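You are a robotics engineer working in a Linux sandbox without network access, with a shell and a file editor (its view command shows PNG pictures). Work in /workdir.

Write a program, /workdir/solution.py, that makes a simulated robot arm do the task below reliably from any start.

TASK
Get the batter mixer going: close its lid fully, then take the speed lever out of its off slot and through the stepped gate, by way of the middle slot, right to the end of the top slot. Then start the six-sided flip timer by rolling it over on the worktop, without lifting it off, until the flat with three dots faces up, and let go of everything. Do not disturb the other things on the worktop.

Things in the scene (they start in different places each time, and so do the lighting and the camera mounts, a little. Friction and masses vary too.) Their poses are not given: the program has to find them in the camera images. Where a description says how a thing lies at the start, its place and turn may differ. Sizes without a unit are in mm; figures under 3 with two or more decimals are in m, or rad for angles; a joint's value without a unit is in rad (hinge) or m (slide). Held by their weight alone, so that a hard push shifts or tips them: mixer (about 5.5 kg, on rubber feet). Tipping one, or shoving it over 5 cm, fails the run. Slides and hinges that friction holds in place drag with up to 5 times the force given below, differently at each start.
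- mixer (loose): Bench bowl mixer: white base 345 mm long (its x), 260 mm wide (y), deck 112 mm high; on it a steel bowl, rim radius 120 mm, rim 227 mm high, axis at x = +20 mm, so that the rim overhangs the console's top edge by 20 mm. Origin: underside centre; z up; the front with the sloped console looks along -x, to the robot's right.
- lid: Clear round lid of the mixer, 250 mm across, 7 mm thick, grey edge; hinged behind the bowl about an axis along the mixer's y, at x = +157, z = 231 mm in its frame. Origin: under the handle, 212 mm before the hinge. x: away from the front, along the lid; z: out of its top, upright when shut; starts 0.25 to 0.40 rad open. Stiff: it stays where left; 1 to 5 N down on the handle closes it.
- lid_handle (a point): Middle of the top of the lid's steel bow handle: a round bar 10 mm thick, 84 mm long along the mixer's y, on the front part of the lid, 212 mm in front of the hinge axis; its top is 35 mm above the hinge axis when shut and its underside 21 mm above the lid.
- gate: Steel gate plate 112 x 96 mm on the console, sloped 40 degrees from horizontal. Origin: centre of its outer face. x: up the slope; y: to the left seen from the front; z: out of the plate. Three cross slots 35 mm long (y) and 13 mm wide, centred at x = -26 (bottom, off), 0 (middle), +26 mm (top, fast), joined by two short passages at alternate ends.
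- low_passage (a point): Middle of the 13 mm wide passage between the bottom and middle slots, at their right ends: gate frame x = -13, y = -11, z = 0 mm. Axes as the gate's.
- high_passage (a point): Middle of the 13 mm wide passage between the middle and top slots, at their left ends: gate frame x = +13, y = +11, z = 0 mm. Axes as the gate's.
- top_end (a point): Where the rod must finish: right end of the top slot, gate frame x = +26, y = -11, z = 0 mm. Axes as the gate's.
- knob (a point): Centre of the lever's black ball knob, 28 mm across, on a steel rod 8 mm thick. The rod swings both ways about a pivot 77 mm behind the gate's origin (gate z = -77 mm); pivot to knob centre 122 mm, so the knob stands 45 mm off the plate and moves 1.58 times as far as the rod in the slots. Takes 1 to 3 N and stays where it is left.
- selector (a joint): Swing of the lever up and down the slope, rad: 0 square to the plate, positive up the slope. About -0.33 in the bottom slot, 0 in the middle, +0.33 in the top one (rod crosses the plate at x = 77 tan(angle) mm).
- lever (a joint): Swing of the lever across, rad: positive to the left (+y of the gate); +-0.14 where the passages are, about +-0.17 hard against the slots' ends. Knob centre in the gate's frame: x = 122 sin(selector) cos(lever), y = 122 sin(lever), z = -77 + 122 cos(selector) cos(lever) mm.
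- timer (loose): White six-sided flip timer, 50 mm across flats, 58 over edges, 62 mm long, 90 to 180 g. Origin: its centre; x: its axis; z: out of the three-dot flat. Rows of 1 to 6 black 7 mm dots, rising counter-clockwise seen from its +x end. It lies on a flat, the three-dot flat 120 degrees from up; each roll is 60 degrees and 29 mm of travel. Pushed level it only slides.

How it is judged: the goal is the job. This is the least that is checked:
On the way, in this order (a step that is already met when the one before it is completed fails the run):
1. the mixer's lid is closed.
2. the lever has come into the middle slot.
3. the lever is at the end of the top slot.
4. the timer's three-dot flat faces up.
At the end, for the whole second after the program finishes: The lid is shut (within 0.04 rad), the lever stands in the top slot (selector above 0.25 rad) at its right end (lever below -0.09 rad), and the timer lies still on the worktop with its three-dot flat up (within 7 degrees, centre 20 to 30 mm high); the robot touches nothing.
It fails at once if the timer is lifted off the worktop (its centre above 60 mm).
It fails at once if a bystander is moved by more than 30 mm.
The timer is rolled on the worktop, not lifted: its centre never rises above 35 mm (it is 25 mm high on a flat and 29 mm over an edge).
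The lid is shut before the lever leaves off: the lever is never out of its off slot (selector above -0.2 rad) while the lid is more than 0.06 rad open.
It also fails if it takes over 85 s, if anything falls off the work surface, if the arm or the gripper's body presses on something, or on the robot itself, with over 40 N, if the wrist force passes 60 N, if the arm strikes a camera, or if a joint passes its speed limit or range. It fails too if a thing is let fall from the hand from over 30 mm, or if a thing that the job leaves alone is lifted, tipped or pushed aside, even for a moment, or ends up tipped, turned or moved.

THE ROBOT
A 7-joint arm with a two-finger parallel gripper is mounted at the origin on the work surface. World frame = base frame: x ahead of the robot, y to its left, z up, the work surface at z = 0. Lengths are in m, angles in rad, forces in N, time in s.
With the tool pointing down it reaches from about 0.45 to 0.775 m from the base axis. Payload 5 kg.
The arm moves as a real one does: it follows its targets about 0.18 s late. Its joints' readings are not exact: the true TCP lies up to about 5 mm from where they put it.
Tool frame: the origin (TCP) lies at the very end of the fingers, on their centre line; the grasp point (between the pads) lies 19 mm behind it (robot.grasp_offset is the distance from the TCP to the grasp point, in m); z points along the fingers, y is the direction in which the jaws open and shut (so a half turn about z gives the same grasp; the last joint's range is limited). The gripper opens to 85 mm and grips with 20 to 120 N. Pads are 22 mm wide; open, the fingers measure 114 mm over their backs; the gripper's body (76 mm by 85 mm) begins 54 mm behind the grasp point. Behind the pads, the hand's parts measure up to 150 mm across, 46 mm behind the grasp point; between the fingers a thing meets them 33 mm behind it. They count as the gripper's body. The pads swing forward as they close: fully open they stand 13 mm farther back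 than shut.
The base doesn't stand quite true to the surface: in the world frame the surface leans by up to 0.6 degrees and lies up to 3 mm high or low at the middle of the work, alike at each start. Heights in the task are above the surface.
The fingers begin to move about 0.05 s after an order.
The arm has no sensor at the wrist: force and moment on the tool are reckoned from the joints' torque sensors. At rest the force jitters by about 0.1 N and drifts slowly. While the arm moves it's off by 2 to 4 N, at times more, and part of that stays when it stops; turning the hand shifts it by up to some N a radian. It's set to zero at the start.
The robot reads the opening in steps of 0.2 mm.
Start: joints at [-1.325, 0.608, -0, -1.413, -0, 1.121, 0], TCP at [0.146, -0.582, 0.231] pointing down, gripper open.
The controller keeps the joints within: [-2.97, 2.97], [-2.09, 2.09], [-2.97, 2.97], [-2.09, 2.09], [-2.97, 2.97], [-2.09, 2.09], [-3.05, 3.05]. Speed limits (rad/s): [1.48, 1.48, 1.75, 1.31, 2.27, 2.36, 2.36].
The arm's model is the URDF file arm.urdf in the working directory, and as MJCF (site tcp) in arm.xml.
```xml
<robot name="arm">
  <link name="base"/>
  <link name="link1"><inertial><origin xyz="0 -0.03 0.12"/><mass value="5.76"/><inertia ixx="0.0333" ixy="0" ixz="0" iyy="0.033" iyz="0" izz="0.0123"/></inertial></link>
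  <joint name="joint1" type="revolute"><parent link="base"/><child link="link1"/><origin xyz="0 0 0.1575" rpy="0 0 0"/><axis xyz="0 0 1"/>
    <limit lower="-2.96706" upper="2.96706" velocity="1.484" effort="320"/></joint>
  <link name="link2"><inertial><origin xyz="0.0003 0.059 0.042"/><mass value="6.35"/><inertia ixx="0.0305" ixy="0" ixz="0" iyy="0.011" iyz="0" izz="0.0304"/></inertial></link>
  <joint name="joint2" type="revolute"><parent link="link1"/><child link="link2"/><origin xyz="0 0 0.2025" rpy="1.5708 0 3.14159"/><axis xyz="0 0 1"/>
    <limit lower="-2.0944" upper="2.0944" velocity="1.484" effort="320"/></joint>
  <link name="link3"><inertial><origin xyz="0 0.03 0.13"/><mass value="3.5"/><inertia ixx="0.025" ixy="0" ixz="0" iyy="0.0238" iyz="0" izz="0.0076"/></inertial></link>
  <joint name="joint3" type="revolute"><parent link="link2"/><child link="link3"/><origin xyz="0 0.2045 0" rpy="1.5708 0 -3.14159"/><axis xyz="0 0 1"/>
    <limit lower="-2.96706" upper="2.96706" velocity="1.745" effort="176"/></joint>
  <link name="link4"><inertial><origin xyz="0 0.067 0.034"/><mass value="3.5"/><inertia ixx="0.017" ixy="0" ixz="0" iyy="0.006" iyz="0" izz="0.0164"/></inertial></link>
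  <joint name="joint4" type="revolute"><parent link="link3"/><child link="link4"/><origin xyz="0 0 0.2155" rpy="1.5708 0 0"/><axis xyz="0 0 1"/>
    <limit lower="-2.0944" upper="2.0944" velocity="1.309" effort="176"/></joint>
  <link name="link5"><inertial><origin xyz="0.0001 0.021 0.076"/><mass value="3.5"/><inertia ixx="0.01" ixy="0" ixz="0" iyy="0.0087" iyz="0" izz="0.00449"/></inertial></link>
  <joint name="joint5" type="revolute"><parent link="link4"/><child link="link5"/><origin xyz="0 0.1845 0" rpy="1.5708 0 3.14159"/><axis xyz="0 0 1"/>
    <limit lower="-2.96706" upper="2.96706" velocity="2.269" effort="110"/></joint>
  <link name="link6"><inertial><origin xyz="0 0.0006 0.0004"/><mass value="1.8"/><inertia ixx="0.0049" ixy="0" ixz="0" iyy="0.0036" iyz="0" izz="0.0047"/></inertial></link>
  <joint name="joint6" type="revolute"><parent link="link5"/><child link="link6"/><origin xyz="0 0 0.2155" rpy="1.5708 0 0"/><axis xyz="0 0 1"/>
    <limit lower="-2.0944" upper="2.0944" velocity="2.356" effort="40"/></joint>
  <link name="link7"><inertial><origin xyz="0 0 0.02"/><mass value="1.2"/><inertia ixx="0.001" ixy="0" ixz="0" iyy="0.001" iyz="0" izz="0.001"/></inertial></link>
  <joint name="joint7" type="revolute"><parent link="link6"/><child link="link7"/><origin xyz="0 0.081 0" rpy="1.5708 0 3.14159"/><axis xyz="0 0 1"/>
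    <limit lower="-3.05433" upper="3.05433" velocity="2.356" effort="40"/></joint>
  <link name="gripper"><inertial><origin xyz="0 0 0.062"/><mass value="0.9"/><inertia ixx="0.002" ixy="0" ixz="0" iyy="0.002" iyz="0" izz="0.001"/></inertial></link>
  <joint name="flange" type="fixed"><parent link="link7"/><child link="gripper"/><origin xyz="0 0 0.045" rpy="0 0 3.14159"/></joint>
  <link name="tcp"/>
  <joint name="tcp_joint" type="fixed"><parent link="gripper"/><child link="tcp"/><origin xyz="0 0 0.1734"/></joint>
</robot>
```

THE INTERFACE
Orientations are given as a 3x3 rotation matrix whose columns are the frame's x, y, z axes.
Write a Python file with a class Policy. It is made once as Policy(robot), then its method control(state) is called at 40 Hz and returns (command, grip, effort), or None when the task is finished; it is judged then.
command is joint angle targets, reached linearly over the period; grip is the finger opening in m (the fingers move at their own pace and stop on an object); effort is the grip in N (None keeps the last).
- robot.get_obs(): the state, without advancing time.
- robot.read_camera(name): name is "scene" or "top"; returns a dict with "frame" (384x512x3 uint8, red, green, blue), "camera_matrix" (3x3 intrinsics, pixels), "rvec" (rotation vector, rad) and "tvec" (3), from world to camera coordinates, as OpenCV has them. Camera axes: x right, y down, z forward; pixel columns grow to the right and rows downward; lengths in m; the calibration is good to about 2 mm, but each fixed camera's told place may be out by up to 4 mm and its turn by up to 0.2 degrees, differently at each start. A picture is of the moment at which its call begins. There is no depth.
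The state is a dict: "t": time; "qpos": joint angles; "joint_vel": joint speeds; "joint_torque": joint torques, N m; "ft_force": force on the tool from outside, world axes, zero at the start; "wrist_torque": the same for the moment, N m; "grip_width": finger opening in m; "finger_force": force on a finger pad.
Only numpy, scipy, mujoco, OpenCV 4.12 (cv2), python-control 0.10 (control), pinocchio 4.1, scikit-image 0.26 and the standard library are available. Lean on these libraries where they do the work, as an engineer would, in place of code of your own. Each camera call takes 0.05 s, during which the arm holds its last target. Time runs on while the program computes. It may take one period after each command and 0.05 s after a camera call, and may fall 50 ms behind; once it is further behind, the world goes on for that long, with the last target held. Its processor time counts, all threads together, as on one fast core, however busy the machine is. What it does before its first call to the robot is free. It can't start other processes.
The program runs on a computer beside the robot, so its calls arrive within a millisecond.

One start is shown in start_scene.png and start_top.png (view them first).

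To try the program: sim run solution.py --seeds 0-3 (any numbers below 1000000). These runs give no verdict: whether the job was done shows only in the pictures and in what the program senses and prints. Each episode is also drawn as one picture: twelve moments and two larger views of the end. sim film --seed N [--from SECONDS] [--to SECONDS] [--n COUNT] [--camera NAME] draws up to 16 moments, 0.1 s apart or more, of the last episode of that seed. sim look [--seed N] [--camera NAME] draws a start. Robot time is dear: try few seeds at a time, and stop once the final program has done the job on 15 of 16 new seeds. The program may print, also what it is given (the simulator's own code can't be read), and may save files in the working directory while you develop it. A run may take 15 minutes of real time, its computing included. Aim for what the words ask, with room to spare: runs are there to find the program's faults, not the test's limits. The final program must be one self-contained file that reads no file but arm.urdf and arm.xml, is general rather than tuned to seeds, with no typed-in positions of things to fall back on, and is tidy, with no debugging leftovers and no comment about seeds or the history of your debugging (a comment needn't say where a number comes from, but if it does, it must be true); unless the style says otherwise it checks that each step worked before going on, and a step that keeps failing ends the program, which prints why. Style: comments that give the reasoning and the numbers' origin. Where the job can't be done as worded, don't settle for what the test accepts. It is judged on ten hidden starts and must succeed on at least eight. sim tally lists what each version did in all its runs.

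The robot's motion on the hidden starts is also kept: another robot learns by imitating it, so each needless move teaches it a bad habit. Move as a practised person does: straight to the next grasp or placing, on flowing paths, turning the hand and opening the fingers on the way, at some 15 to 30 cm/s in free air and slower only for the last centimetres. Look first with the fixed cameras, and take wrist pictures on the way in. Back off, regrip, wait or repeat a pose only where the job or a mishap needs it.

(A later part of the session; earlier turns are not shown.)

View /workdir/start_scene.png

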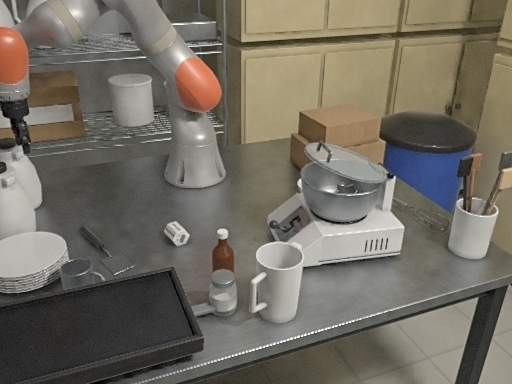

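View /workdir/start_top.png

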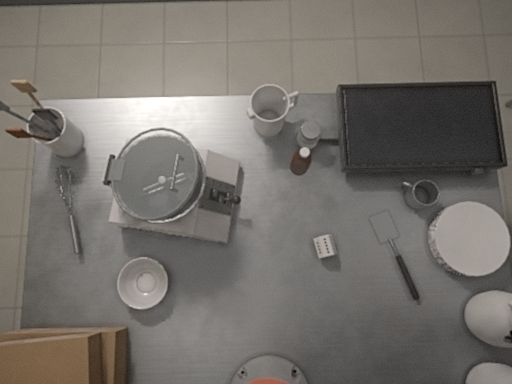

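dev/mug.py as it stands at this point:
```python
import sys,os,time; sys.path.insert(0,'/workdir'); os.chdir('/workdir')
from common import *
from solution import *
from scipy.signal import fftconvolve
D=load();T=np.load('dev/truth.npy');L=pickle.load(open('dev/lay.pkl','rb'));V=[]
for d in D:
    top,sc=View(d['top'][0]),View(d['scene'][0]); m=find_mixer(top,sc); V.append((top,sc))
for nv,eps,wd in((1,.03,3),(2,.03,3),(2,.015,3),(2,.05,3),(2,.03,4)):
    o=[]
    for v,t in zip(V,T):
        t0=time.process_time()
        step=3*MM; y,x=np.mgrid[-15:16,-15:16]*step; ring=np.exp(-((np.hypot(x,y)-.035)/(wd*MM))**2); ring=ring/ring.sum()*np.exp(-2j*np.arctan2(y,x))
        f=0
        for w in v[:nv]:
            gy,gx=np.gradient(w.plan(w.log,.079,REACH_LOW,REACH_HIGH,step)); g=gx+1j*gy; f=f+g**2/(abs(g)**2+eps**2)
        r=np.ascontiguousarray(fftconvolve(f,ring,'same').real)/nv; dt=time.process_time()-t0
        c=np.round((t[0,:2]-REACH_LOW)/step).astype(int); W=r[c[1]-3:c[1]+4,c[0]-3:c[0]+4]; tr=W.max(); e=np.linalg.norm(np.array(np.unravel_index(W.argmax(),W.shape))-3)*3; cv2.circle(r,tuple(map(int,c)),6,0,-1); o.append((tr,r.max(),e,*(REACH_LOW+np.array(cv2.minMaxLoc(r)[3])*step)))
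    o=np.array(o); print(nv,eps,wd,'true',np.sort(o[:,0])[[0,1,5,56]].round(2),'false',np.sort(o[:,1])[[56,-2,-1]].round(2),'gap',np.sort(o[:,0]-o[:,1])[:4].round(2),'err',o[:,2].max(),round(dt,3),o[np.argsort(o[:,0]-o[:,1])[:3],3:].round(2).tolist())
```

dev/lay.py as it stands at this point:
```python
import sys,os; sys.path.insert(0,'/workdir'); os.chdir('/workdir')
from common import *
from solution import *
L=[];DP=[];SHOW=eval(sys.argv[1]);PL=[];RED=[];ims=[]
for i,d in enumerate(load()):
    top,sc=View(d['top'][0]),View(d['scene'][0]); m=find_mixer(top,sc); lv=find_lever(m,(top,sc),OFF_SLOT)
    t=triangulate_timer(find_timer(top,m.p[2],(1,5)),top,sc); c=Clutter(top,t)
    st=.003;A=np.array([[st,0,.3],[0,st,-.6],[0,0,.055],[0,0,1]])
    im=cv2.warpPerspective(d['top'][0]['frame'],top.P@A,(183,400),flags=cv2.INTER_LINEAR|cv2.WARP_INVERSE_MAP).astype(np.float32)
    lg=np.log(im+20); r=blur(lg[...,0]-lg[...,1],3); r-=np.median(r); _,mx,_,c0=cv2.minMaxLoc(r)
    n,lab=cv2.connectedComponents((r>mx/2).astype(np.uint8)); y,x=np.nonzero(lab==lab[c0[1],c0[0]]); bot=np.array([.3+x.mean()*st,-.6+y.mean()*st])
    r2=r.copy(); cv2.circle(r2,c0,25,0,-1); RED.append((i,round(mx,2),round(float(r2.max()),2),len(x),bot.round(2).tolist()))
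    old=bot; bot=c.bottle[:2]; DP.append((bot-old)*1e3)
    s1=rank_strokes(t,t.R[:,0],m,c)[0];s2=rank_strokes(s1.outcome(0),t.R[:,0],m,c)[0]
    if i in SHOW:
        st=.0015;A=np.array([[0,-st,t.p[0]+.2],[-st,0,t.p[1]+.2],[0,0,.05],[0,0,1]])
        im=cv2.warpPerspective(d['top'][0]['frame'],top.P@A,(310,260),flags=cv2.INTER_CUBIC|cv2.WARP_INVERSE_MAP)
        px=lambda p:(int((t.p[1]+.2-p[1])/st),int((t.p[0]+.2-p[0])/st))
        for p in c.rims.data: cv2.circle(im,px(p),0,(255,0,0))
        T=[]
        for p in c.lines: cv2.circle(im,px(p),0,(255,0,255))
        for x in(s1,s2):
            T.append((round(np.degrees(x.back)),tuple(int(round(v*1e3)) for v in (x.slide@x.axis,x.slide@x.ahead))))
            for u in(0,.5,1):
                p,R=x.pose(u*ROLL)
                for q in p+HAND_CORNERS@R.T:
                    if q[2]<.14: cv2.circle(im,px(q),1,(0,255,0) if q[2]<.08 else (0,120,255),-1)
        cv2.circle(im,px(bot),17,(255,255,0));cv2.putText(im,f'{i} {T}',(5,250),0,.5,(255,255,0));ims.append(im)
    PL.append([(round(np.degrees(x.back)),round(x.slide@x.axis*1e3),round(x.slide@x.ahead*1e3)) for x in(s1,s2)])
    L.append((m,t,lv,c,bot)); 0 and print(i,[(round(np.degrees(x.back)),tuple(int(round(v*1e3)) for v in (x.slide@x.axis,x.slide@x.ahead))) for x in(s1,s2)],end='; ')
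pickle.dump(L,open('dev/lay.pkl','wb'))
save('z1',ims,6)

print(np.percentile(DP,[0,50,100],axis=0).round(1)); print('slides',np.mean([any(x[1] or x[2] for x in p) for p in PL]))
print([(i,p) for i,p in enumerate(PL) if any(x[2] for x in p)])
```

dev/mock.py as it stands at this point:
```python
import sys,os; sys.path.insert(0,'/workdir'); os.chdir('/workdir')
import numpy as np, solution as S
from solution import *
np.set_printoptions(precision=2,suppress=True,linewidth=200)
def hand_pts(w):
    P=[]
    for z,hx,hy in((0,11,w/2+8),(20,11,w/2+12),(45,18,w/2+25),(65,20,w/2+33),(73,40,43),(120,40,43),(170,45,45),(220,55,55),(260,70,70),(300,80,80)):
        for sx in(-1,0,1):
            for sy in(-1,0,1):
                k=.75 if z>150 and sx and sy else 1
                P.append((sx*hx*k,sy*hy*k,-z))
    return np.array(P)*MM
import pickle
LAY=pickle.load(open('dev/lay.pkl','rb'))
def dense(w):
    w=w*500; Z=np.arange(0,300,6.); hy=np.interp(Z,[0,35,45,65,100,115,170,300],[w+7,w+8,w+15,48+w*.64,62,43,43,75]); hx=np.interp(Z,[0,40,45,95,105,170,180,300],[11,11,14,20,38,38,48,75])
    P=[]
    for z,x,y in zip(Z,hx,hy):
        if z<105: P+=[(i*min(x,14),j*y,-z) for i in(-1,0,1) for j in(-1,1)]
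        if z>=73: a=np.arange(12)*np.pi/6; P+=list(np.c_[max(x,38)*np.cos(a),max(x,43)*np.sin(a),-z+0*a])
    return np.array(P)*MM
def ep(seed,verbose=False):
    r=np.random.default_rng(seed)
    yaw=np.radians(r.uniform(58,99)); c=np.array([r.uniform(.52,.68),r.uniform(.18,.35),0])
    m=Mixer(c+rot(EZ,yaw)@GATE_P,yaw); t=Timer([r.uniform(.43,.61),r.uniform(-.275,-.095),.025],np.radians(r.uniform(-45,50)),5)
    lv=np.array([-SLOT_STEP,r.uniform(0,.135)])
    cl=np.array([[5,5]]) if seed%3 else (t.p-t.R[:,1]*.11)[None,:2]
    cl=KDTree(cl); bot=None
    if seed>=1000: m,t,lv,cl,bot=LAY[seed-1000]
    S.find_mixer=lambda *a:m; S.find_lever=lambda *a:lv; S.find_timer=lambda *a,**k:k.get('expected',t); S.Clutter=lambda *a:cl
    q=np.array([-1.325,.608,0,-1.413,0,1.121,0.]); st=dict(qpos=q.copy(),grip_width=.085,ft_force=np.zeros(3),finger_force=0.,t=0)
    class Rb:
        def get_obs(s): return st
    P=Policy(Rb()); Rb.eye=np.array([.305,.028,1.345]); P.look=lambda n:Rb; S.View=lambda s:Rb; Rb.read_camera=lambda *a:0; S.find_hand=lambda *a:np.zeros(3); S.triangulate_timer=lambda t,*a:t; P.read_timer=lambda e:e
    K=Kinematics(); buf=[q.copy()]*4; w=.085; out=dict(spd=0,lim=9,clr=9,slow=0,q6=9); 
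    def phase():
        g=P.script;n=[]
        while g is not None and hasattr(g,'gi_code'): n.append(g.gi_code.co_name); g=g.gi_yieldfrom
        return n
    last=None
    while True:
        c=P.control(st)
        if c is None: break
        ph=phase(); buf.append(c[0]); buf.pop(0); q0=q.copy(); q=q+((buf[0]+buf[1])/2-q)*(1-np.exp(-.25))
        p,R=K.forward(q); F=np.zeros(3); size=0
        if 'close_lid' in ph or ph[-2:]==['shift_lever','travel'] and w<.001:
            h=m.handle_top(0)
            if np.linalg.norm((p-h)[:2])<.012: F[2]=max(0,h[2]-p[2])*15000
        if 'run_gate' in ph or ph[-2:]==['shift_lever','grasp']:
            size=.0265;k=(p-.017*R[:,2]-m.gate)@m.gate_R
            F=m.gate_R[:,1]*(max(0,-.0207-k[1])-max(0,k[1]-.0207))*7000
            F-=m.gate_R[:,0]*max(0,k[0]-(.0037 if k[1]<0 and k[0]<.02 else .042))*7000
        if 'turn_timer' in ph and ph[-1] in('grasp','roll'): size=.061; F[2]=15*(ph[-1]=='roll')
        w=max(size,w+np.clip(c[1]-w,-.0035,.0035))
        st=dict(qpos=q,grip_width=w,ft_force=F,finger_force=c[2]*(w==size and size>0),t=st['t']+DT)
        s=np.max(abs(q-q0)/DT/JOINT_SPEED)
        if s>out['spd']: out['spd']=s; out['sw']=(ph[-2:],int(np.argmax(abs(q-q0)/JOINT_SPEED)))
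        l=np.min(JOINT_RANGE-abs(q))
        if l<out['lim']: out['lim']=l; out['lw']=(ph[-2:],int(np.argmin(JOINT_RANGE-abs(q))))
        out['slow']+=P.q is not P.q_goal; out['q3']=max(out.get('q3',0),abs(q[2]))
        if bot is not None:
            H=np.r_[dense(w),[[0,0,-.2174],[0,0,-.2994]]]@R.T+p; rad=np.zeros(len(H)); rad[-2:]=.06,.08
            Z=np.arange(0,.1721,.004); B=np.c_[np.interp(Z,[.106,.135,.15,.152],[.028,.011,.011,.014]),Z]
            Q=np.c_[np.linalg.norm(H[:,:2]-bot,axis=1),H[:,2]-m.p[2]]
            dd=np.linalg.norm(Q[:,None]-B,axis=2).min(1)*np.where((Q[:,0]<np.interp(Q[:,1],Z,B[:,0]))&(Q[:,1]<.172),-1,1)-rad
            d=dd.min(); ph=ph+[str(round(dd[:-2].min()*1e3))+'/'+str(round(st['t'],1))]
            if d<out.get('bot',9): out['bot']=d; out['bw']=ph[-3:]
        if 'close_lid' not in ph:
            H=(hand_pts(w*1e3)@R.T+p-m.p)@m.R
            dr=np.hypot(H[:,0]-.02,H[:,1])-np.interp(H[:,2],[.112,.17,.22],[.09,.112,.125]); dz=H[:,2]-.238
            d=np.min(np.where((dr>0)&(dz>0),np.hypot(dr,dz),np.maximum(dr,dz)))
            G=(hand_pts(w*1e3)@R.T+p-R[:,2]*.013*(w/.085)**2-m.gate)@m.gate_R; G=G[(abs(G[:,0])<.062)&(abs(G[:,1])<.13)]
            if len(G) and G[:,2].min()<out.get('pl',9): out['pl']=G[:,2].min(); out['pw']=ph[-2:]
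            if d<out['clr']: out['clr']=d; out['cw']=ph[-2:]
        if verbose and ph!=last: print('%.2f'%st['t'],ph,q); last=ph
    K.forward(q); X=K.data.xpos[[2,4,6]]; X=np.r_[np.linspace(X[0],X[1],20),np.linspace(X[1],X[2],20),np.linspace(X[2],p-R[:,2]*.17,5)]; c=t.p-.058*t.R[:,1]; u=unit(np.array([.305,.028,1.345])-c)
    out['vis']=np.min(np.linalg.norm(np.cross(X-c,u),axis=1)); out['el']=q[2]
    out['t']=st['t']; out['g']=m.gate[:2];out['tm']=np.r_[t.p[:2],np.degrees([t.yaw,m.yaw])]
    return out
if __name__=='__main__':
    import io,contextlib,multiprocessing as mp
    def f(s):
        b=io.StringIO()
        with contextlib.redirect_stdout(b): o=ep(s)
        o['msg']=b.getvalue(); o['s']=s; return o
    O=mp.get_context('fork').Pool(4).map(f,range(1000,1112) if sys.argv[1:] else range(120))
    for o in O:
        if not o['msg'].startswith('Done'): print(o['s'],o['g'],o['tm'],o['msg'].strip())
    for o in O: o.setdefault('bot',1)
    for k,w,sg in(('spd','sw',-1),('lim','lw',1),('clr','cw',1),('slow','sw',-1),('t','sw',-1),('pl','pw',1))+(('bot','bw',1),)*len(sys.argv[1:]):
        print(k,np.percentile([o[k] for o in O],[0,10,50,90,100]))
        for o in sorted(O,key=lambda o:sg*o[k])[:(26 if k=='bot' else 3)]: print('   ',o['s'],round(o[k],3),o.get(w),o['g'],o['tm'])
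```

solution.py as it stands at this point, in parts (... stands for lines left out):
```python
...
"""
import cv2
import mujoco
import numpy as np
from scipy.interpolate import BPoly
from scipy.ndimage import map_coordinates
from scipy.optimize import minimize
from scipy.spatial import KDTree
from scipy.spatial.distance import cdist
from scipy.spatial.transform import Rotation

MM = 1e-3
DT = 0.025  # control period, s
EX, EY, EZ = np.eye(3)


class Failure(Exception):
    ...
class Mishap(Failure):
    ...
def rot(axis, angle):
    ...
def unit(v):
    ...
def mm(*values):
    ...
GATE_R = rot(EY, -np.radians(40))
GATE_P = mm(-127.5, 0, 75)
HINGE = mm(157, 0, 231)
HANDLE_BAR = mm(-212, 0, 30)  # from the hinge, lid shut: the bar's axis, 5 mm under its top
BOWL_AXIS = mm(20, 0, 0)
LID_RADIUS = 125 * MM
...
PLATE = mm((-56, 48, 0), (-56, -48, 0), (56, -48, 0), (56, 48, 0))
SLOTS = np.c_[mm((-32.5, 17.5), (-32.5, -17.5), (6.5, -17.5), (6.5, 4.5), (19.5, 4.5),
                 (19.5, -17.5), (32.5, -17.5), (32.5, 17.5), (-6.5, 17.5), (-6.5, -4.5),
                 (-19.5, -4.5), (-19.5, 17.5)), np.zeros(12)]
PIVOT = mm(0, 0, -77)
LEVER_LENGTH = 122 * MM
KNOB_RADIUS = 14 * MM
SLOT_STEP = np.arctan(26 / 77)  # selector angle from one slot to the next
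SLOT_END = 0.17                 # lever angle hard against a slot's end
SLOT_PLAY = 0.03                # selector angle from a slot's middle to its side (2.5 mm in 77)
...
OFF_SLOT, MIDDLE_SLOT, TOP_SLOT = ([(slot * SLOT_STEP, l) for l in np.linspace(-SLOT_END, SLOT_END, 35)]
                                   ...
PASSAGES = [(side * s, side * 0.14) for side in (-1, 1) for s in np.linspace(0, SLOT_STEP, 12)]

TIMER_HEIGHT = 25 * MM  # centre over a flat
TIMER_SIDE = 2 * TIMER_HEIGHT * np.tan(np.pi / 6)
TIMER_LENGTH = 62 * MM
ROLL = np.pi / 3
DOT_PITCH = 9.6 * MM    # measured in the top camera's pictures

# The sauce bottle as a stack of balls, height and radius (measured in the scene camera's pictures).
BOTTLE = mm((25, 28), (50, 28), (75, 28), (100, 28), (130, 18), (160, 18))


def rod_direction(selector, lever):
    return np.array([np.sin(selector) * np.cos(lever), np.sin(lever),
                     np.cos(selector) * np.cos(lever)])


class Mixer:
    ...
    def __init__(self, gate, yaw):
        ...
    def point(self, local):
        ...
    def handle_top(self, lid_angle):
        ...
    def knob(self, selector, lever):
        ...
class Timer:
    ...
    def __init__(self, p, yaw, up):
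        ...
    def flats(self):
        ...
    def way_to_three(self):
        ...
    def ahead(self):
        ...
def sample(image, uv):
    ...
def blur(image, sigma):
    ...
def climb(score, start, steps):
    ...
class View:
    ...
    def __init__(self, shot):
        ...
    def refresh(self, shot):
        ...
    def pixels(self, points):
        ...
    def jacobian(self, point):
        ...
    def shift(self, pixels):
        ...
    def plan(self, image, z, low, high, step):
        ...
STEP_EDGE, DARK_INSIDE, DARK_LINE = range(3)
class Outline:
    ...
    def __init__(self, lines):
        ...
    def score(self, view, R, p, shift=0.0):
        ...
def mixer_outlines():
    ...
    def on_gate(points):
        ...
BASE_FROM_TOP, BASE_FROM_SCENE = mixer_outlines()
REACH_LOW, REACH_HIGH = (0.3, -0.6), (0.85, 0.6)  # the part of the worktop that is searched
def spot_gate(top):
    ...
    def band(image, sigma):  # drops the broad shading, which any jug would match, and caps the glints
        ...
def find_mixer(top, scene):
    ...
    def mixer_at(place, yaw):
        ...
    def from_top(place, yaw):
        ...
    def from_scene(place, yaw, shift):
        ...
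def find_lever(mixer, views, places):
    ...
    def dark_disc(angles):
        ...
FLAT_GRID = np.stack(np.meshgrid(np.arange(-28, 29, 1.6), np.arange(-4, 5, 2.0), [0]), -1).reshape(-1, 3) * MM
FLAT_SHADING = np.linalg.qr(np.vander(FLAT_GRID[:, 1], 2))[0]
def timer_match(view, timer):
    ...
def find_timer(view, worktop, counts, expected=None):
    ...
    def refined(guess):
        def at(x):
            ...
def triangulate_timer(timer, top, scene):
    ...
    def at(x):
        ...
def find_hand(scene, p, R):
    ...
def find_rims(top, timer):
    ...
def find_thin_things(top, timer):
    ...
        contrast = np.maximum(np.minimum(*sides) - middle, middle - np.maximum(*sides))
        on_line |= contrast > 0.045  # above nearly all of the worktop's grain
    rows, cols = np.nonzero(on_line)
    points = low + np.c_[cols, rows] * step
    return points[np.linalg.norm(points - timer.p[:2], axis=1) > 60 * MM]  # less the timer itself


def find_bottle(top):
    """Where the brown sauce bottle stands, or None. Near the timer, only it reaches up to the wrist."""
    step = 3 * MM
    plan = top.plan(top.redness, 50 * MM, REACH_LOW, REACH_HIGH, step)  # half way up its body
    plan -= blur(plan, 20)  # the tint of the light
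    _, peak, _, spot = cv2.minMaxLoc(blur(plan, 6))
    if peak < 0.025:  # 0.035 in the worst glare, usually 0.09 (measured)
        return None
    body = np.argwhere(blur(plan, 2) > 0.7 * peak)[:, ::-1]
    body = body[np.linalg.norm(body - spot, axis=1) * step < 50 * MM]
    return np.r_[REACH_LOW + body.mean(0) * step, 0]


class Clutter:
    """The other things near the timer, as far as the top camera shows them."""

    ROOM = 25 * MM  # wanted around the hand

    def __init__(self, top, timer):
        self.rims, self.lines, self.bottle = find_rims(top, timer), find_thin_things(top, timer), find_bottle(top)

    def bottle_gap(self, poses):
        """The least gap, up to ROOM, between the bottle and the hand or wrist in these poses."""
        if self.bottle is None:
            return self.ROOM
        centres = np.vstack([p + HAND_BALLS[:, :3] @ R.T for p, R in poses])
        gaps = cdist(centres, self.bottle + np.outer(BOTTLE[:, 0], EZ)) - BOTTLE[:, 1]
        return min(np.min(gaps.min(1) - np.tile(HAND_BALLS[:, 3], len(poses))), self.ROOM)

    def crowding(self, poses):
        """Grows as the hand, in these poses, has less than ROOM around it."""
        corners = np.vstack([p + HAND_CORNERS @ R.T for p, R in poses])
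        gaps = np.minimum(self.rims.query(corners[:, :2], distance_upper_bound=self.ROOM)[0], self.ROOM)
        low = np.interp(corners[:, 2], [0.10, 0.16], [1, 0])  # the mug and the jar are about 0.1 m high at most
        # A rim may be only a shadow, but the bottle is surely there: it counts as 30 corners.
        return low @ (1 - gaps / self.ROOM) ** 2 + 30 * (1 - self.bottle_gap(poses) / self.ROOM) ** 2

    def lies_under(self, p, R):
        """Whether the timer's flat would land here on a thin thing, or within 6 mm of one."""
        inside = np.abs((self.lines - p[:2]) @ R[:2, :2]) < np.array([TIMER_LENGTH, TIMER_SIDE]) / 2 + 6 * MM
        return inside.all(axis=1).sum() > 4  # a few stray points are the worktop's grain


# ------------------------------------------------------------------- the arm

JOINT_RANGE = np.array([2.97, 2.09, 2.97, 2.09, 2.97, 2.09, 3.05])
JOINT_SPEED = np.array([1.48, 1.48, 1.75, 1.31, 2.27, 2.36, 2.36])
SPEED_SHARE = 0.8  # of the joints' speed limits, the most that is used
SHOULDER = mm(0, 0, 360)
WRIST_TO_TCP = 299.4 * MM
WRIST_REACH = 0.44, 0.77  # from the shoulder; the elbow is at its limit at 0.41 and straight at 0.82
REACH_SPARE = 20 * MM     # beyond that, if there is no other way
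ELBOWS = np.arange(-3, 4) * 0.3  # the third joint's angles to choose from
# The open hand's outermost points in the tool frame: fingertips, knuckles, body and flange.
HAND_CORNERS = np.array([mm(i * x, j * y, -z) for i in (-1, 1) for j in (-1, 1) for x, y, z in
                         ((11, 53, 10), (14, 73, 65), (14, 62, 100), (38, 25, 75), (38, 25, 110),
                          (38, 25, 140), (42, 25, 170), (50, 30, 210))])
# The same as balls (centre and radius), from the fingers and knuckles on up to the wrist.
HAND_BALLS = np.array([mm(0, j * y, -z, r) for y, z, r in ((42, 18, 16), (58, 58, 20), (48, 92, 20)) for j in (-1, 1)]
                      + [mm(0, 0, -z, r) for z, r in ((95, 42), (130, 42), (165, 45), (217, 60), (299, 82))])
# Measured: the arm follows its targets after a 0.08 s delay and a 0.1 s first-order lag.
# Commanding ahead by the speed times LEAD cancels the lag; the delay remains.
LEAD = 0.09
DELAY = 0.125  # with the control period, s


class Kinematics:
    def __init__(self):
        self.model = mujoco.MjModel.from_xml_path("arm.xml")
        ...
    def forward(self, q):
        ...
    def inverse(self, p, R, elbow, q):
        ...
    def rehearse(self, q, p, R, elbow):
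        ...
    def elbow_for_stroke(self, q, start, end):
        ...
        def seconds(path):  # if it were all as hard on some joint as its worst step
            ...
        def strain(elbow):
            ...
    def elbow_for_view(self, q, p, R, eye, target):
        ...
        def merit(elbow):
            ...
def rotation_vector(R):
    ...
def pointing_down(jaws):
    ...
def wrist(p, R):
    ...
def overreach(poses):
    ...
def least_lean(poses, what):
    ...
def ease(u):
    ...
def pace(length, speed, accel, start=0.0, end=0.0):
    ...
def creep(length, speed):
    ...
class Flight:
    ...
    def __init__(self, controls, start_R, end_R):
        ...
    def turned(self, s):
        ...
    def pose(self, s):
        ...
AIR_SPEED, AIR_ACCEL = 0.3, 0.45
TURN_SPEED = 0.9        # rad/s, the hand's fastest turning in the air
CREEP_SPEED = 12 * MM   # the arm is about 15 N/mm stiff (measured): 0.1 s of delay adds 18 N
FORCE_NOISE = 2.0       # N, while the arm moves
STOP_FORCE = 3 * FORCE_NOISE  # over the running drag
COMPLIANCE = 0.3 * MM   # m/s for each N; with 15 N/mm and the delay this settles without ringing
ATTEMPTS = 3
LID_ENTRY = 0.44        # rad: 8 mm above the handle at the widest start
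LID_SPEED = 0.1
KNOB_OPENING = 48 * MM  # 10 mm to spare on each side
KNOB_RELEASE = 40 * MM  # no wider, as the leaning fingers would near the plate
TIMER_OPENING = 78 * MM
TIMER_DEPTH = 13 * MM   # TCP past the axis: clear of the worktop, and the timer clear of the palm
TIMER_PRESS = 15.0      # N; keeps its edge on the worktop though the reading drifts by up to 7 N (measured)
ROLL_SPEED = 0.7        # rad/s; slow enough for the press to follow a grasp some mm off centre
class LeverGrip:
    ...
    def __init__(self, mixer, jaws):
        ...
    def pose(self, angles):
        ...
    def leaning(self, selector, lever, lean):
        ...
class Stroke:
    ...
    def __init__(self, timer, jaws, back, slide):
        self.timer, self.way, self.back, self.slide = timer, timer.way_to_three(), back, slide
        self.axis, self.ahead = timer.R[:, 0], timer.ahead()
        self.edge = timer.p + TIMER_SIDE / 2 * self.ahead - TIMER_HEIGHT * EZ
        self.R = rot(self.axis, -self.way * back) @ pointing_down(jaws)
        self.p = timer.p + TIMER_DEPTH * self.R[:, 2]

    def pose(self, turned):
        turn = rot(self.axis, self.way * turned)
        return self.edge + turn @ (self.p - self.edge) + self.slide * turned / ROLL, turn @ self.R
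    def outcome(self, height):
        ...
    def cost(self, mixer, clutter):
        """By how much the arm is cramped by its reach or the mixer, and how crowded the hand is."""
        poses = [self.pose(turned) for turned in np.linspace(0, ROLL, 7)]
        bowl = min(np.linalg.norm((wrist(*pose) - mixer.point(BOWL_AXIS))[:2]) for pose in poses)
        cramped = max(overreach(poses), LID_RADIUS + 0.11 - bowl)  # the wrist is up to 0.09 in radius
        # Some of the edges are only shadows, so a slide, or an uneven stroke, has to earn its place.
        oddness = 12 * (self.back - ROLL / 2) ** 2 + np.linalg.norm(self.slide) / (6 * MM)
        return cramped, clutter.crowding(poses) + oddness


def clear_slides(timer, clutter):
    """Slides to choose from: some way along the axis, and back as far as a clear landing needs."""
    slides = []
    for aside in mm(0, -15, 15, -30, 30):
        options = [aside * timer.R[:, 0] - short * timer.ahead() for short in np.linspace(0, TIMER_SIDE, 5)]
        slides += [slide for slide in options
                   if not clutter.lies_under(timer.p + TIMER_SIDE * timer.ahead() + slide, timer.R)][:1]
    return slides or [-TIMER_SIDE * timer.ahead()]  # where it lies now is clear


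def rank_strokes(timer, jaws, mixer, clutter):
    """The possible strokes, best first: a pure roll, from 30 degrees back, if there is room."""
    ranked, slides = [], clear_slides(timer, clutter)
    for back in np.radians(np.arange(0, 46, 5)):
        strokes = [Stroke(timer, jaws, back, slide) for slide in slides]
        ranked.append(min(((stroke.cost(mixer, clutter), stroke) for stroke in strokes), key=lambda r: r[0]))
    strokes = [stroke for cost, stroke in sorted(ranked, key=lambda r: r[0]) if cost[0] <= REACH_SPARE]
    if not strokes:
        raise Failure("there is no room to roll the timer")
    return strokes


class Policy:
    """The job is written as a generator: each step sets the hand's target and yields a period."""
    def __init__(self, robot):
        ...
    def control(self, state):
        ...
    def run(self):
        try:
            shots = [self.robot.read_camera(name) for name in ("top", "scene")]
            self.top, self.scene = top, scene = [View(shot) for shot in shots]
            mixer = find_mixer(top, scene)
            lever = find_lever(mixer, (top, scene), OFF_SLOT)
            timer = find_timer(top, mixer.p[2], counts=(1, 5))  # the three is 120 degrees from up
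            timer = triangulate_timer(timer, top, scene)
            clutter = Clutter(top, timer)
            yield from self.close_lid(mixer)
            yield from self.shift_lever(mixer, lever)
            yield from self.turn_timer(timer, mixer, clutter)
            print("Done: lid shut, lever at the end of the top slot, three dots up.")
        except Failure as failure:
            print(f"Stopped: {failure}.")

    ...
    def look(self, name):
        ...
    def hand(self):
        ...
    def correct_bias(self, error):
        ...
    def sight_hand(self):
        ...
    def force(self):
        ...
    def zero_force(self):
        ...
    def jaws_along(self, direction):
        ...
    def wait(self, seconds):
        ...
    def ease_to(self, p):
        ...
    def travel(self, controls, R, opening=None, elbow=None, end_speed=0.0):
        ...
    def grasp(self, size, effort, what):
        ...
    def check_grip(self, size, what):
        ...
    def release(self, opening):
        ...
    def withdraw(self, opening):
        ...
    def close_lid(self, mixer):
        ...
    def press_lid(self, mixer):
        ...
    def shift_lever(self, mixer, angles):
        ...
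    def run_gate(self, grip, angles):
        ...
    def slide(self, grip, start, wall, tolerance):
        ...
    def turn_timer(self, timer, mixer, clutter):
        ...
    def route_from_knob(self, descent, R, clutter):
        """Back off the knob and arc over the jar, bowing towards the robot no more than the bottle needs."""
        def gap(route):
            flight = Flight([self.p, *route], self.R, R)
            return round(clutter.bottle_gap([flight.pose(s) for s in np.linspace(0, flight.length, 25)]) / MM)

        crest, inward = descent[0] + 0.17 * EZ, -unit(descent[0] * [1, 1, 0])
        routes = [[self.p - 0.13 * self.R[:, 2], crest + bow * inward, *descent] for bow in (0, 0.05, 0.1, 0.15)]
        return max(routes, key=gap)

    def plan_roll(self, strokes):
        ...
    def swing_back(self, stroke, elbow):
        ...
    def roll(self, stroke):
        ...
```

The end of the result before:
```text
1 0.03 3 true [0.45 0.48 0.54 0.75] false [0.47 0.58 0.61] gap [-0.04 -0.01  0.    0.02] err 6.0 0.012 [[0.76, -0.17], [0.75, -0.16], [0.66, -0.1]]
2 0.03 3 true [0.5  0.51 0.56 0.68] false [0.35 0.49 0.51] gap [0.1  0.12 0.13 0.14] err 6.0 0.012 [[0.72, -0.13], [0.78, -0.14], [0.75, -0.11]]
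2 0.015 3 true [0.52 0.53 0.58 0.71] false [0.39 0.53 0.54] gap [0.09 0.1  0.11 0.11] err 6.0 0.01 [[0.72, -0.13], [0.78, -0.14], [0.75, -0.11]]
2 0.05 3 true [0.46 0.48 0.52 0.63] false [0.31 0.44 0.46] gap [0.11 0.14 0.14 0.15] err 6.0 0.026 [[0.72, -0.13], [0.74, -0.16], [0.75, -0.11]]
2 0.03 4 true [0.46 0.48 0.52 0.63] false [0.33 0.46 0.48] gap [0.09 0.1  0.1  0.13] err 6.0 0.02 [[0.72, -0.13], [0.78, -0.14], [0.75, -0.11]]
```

```bash
cd /workdir && python - <<'E'
s=open('solution.py').read()
def rep(a,b):
    global s
    assert s.count(a)==1,(a,s.count(a))
    s=s.replace(a,b)
rep("from scipy.spatial import KDTree\nfrom scipy.spatial.distance import cdist\n","from scipy.signal import fftconvolve\nfrom scipy.spatial import KDTree\nfrom scipy.spatial.distance import cdist\n")
rep('''# The sauce bottle as a stack of balls, height and radius (measured in the scene camera's pictures).
BOTTLE = mm((25, 28), (50, 28), (75, 28), (100, 28), (130, 18), (160, 18))
''','''# The bystanders that come nearest the timer, as upright posts: radius and height (measured in the pictures).
BOTTLE = mm((28, 112), (20, 126), (14, 172))
MUG = mm(35, 79)
MUG_HANDLE = mm((45, 7, 70), (60, 7, 64))  # after the distance from the mug's axis
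''')
a=s.index("def find_bottle(top):"); b=s.index("    def lies_under")
s=s[:a]+'''def find_bottle(top):
    """The posts (x, y, radius, height) of the sauce bottle, the one brown thing within reach."""
    step = 3 * MM
    plan = top.plan(top.redness, 50 * MM, REACH_LOW, REACH_HIGH, step)  # half way up its body
    plan -= blur(plan, 20)  # the tint of the light
    _, peak, _, spot = cv2.minMaxLoc(blur(plan, 6))
    if peak < 0.025:  # 0.035 in the worst glare, usually 0.09 (measured)
        return []
    body = np.argwhere(blur(plan, 2) > 0.7 * peak)[:, ::-1]
    body = body[np.linalg.norm(body - spot, axis=1) * step < 50 * MM]
    return [np.r_[REACH_LOW + body.mean(0) * step, part] for part in BOTTLE]


def find_mug(top, scene):
    """The posts of the mug: where both cameras see edges that run round a ring of its rim's size."""
    step, (radius, height) = 3 * MM, MUG
    y, x = np.mgrid[-15:16, -15:16] * step
    ring = np.exp(-((np.hypot(x, y) - radius) / step) ** 2)
    directions = 0
    for view in (top, scene):
        gy, gx = np.gradient(view.plan(view.log, height, REACH_LOW, REACH_HIGH, step))
        # Squaring doubles the angle, so an edge counts the same whichever side is darker.
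        directions += (gx + 1j * gy) ** 2 / (gx ** 2 + gy ** 2 + 0.05 ** 2) / 2
    roundness = fftconvolve(directions, ring * np.exp(-2j * np.arctan2(y, x)) / ring.sum(), "same").real
    _, peak, _, spot = cv2.minMaxLoc(roundness.copy())
    if peak < 0.4:  # 0.46 at the faintest (measured)
        return []
    centre = REACH_LOW + np.array(spot) * step

    def line_contrast(turn):  # along the top of the handle
        strips = [[np.r_[centre, 66 * MM] + turn @ mm(out, aside, 0) for out in range(44, 60, 3)] for aside in (0, -8, 8)]
        middle, left, right = sample(top.soft, top.pixels(np.array(strips)))
        return np.mean(np.abs(middle - np.clip(middle, np.minimum(left, right), np.maximum(left, right))))

    outward = max((rot(EZ, angle) for angle in np.radians(np.arange(0, 360, 6))), key=line_contrast)[:2, 0]
    return [np.r_[centre, MUG]] + [np.r_[centre + out * outward, part] for out, *part in MUG_HANDLE]


class Clutter:
    """The other things near the timer, as far as the cameras show them."""

    ROOM = 25 * MM  # wanted around the hand

    def __init__(self, top, scene, timer):
        self.rims, self.lines = find_rims(top, timer), find_thin_things(top, timer)
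        self.posts = np.reshape(find_bottle(top) + find_mug(top, scene), (-1, 4))

    def gap(self, poses):
        """The least gap, up to ROOM, between the posts and the hand or wrist in these poses."""
        centres = np.vstack([p + HAND_BALLS[:, :3] @ R.T for p, R in poses])
        beside = cdist(centres[:, :2], self.posts[:, :2]) - self.posts[:, 2]
        above = centres[:, 2:] - self.posts[:, 3]
        gaps = np.hypot(beside.clip(0), above.clip(0)) - np.tile(HAND_BALLS[:, 3:], (len(poses), 1))
        return gaps.min(initial=self.ROOM)

    def crowding(self, poses):
        """Grows as the hand, in these poses, has less than ROOM around it."""
        corners = np.vstack([p + HAND_CORNERS @ R.T for p, R in poses])
        gaps = np.minimum(self.rims.query(corners[:, :2], distance_upper_bound=self.ROOM)[0], self.ROOM)
        low = np.interp(corners[:, 2], [0.08, 0.13], [1, 0])  # the jar, the tallest of the rest, is 0.1 m high
        # A rim may be only a shadow, but a post is surely there: it counts as 30 corners.
        return low @ (1 - gaps / self.ROOM) ** 2 + 30 * (1 - self.gap(poses) / self.ROOM) ** 2

'''+s[b:]
rep("Clutter(top, timer)","Clutter(top, scene, timer)")
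rep("clutter.bottle_gap(","clutter.gap(")
rep('''# The same as balls (centre and radius), from the fingers and knuckles on up to the wrist.
HAND_BALLS = np.array([mm(0, j * y, -z, r) for y, z, r in ((42, 18, 16), (58, 58, 20), (48, 92, 20)) for j in (-1, 1)]
                      + [mm(0, 0, -z, r) for z, r in ((95, 42), (130, 42), (165, 45), (217, 60), (299, 82))])
''','''# The same as balls (centre and radius): the held timer, fingers and knuckles, and on up to the wrist.
HAND_BALLS = np.array([mm(0, j * y, -z, r) for j in (-1, 1) for y, z, r in
                       ((15, 13, 30), (40, 18, 15), (56, 60, 18), (46, 92, 18))]
                      + [mm(0, 0, -z, r) for z, r in ((95, 42), (130, 42), (165, 45), (217, 60), (299, 82))])
''')
rep('''        self.p = timer.p + TIMER_DEPTH * self.R[:, 2]

    def pose(self, turned):''','''        self.p = timer.p + TIMER_DEPTH * self.R[:, 2]
        # An uneven stroke or a slide has to earn its place, above all one that shortens the roll.
        self.oddness = 12 * (back - ROLL / 2) ** 2 + (abs(slide @ self.axis) - 2 * slide @ self.ahead) / (6 * MM)

    def pose(self, turned):''')
rep('''        # Some of the edges are only shadows, so a slide, or an uneven stroke, has to earn its place.
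        oddness = 12 * (self.back - ROLL / 2) ** 2 + np.linalg.norm(self.slide) / (6 * MM)
        return cramped, clutter.crowding(poses) + oddness
''','''        return cramped, clutter.crowding(poses) + self.oddness
''')
a=s.index("def clear_slides("); b=s.index("    strokes = [stroke for cost, stroke in sorted(ranked")
s=s[:a]+'''def clear_slides(timer, clutter):
    """The slides, along the axis or against the roll, that land the timer on bare worktop."""
    slides = [aside * timer.R[:, 0] - short * timer.ahead()
              for aside in mm(0, -15, 15, -30, 30) for short in np.linspace(0, TIMER_SIDE, 5)]
    landing = timer.p + TIMER_SIDE * timer.ahead()
    slides = [slide for slide in slides if not clutter.lies_under(landing + slide, timer.R)]
    return slides or [timer.p - landing]  # where it lies now is bare


def rank_strokes(timer, jaws, mixer, clutter):
    """The best stroke for each tilt, best first: a pure roll, from 30 degrees back, if there is room."""
    ranked, slides = [], clear_slides(timer, clutter)
    for back in np.radians(np.arange(0, 46, 5)):
        best = (np.inf, np.inf), None
        for stroke in sorted((Stroke(timer, jaws, back, slide) for slide in slides), key=lambda s: s.oddness):
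            if stroke.oddness < best[0][1]:  # the rest can't win, and costing them all would halt the arm
                best = min(best, (stroke.cost(mixer, clutter), stroke), key=lambda r: r[0])
        ranked.append(best)
'''+s[b:]
rep("arc over the jar, bowing towards the robot no more than the bottle needs","arc some 0.2 m high, bowing towards the robot if the bottle is in the way")
open('solution.py','w').write(s)
E
cd dev; python - <<'E'
s=open('lay.py').read()
s=s.replace("Clutter(top,t)","Clutter(top,sc,t)").replace("c.bottle[:2]","c.posts[0,:2]")
s=s.replace("    s1=rank","    assert len(c.posts)==6; t0=time.process_time()\n    s1=rank").replace("    if i in SHOW","    TT.append((time.process_time()-t0)/2)\n    if i in SHOW").replace("DP=[];","import time;TT=[];DP=[];")
s=s.replace("cv2.circle(im,px(bot),17,(255,255,0));","[cv2.circle(im,px(q),int(q[2]/st),(255,255,0)) for q in c.posts];")
s+="print(np.percentile(TT,[10,50,90,100]))\n"
open('lay.py','w').write(s)
s=open('mock.py').read()
s=s.replace("            if d<out.get('bot',9)","""            H=np.r_[H,[p-.013*R[:,2]+R[:,1]*y for y in(-.02,0,.02)]]; rad=np.r_[rad,[.029*('roll' in ph)]*3]; PO=cl.posts[3:].copy(); PO[:,:2]+=TR[seed-1000,0,:2]-PO[0,:2]
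            be=cdist(H[:,:2],PO[:,:2])-PO[:,2]; ab=H[:,2:]-PO[:,3]; g=(np.hypot(be.clip(0),ab.clip(0))+np.minimum(np.maximum(be,ab),0)-rad[:,None]).min()
            if g<out.get('mug',9): out['mug']=g; out['mw']=ph[-3:]
            if d<out.get('bot',9)""").replace("LAY=pickle","TR=np.load('dev/truth.npy');LAY=pickle").replace("(('bot','bw',1),)","(('bot','bw',1),('mug','mw',1))").replace("26 if k=='bot'","10 if k in('bot','mug')")
open('mock.py','w').write(s)
E
OMP_NUM_THREADS=1 python lay.py "(33,75,90,55,74,45,53,28,73,109,60,59,9,104,51,86,25,50,19,29,22,81,102,72)"; OMP_NUM_THREADS=1 python mock.py real | cut -c1-150 | tail -22
```

View /workdir/pics/z1.png

```text
[[-1.2 -1.2]
 [ 0.6 -0.2]
 [ 2.2  1.5]]
slides 0.23214285714285715
[(19, [(25, 0, 0), (30, 0, -7)]), (22, [(45, -15, 0), (45, 0, -7)]), (28, [(15, 0, 0), (30, 0, -7)]), (33, [(20, 30, -29), (15, 30, -7)]), (51, [(30, 0, 0), (30, 0, -22)]), (60, [(40, 0, 0), (45, 0, -22)]), (75, [(30, 0, -7), (30, 0, -29)]), (83, [(30, 0, 0), (35, 0, -14)]), (90, [(25, 0, 0), (25, 0, -22)]), (101, [(45, 0, 0), (45, 0, -14)]), (102, [(40, 0, 0), (40, -15, -22)]), (104, [(45, -15, -7), (45, -30, -22)])]
[0.03930338 0.07525154 0.19253904 0.31506189]
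bot [-0.01  0.02  0.06  0.11  0.16]
    1090 -0.007 ['grasp', 'wait', '-7/17.7'] [0.51 0.21] [ 0.58 -0.2  24.02 90.92]
    1045 0.002 ['grasp', 'wait', '2/17.4'] [0.63 0.11] [ 0.59 -0.17 19.22 83.44]
    1033 0.006 ['turn_timer', 'roll', '8/21.4'] [0.5  0.13] [  0.55  -0.19 333.36  68.27]
    1073 0.011 ['turn_timer', 'travel', '11/17.5'] [0.61 0.21] [ 0.57 -0.22 30.89 79.56]
    1028 0.012 ['grasp', 'wait', '12/17.6'] [0.54 0.2 ] [  0.61  -0.13 359.22  76.1 ]
    1053 0.013 ['grasp', 'wait', '13/17.3'] [0.59 0.17] [  0.59  -0.13 351.92  92.19]
    1009 0.014 ['turn_timer', 'roll', '17/22.1'] [0.66 0.13] [  0.58  -0.26 349.15  90.36]
    1104 0.018 ['turn_timer', 'roll', '29/18.3'] [0.58 0.14] [  0.54  -0.27 334.59  71.27]
    1075 0.018 ['turn_timer', 'roll', '20/17.9'] [0.59 0.14] [  0.57  -0.25 338.4   83.92]
    1059 0.019 ['turn_timer', 'roll', '19/17.4'] [0.52 0.15] [  0.59  -0.2  356.34  72.49]
mug [0.   0.03 0.06 0.12 0.19]
    1033 0.004 ['withdraw', 'travel', '91/23.8'] [0.5  0.13] [  0.55  -0.19 333.36  68.27]
    1104 0.017 ['turn_timer', 'roll', '234/20.3'] [0.58 0.14] [  0.54  -0.27 334.59  71.27]
    1101 0.018 ['turn_timer', 'roll', '165/24.4'] [0.64 0.12] [ 0.53 -0.25 28.37 85.44]
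    1009 0.02 ['turn_timer', 'roll', '192/24.2'] [0.66 0.13] [  0.58  -0.26 349.15  90.36]
    1053 0.023 ['turn_timer', 'roll', '80/19.6'] [0.59 0.17] [  0.59  -0.13 351.92  92.19]
    1050 0.023 ['withdraw', 'travel', '34/25.0'] [0.58 0.16] [ 0.56 -0.2  49.13 90.61]
    1073 0.023 ['withdraw', 'release', '100/25.1'] [0.61 0.21] [ 0.57 -0.22 30.89 79.56]
    1074 0.024 ['turn_timer', 'roll', '117/23.9'] [0.62 0.19] [ 0.59 -0.21 -2.54 85.25]
    1110 0.024 ['turn_timer', 'roll', '185/24.9'] [0.6  0.14] [ 0.57 -0.28 30.31 71.6 ]
    1097 0.024 ['turn_timer', 'roll', '137/24.4'] [0.62 0.14] [ 0.52 -0.22 11.   77.8 ]
```

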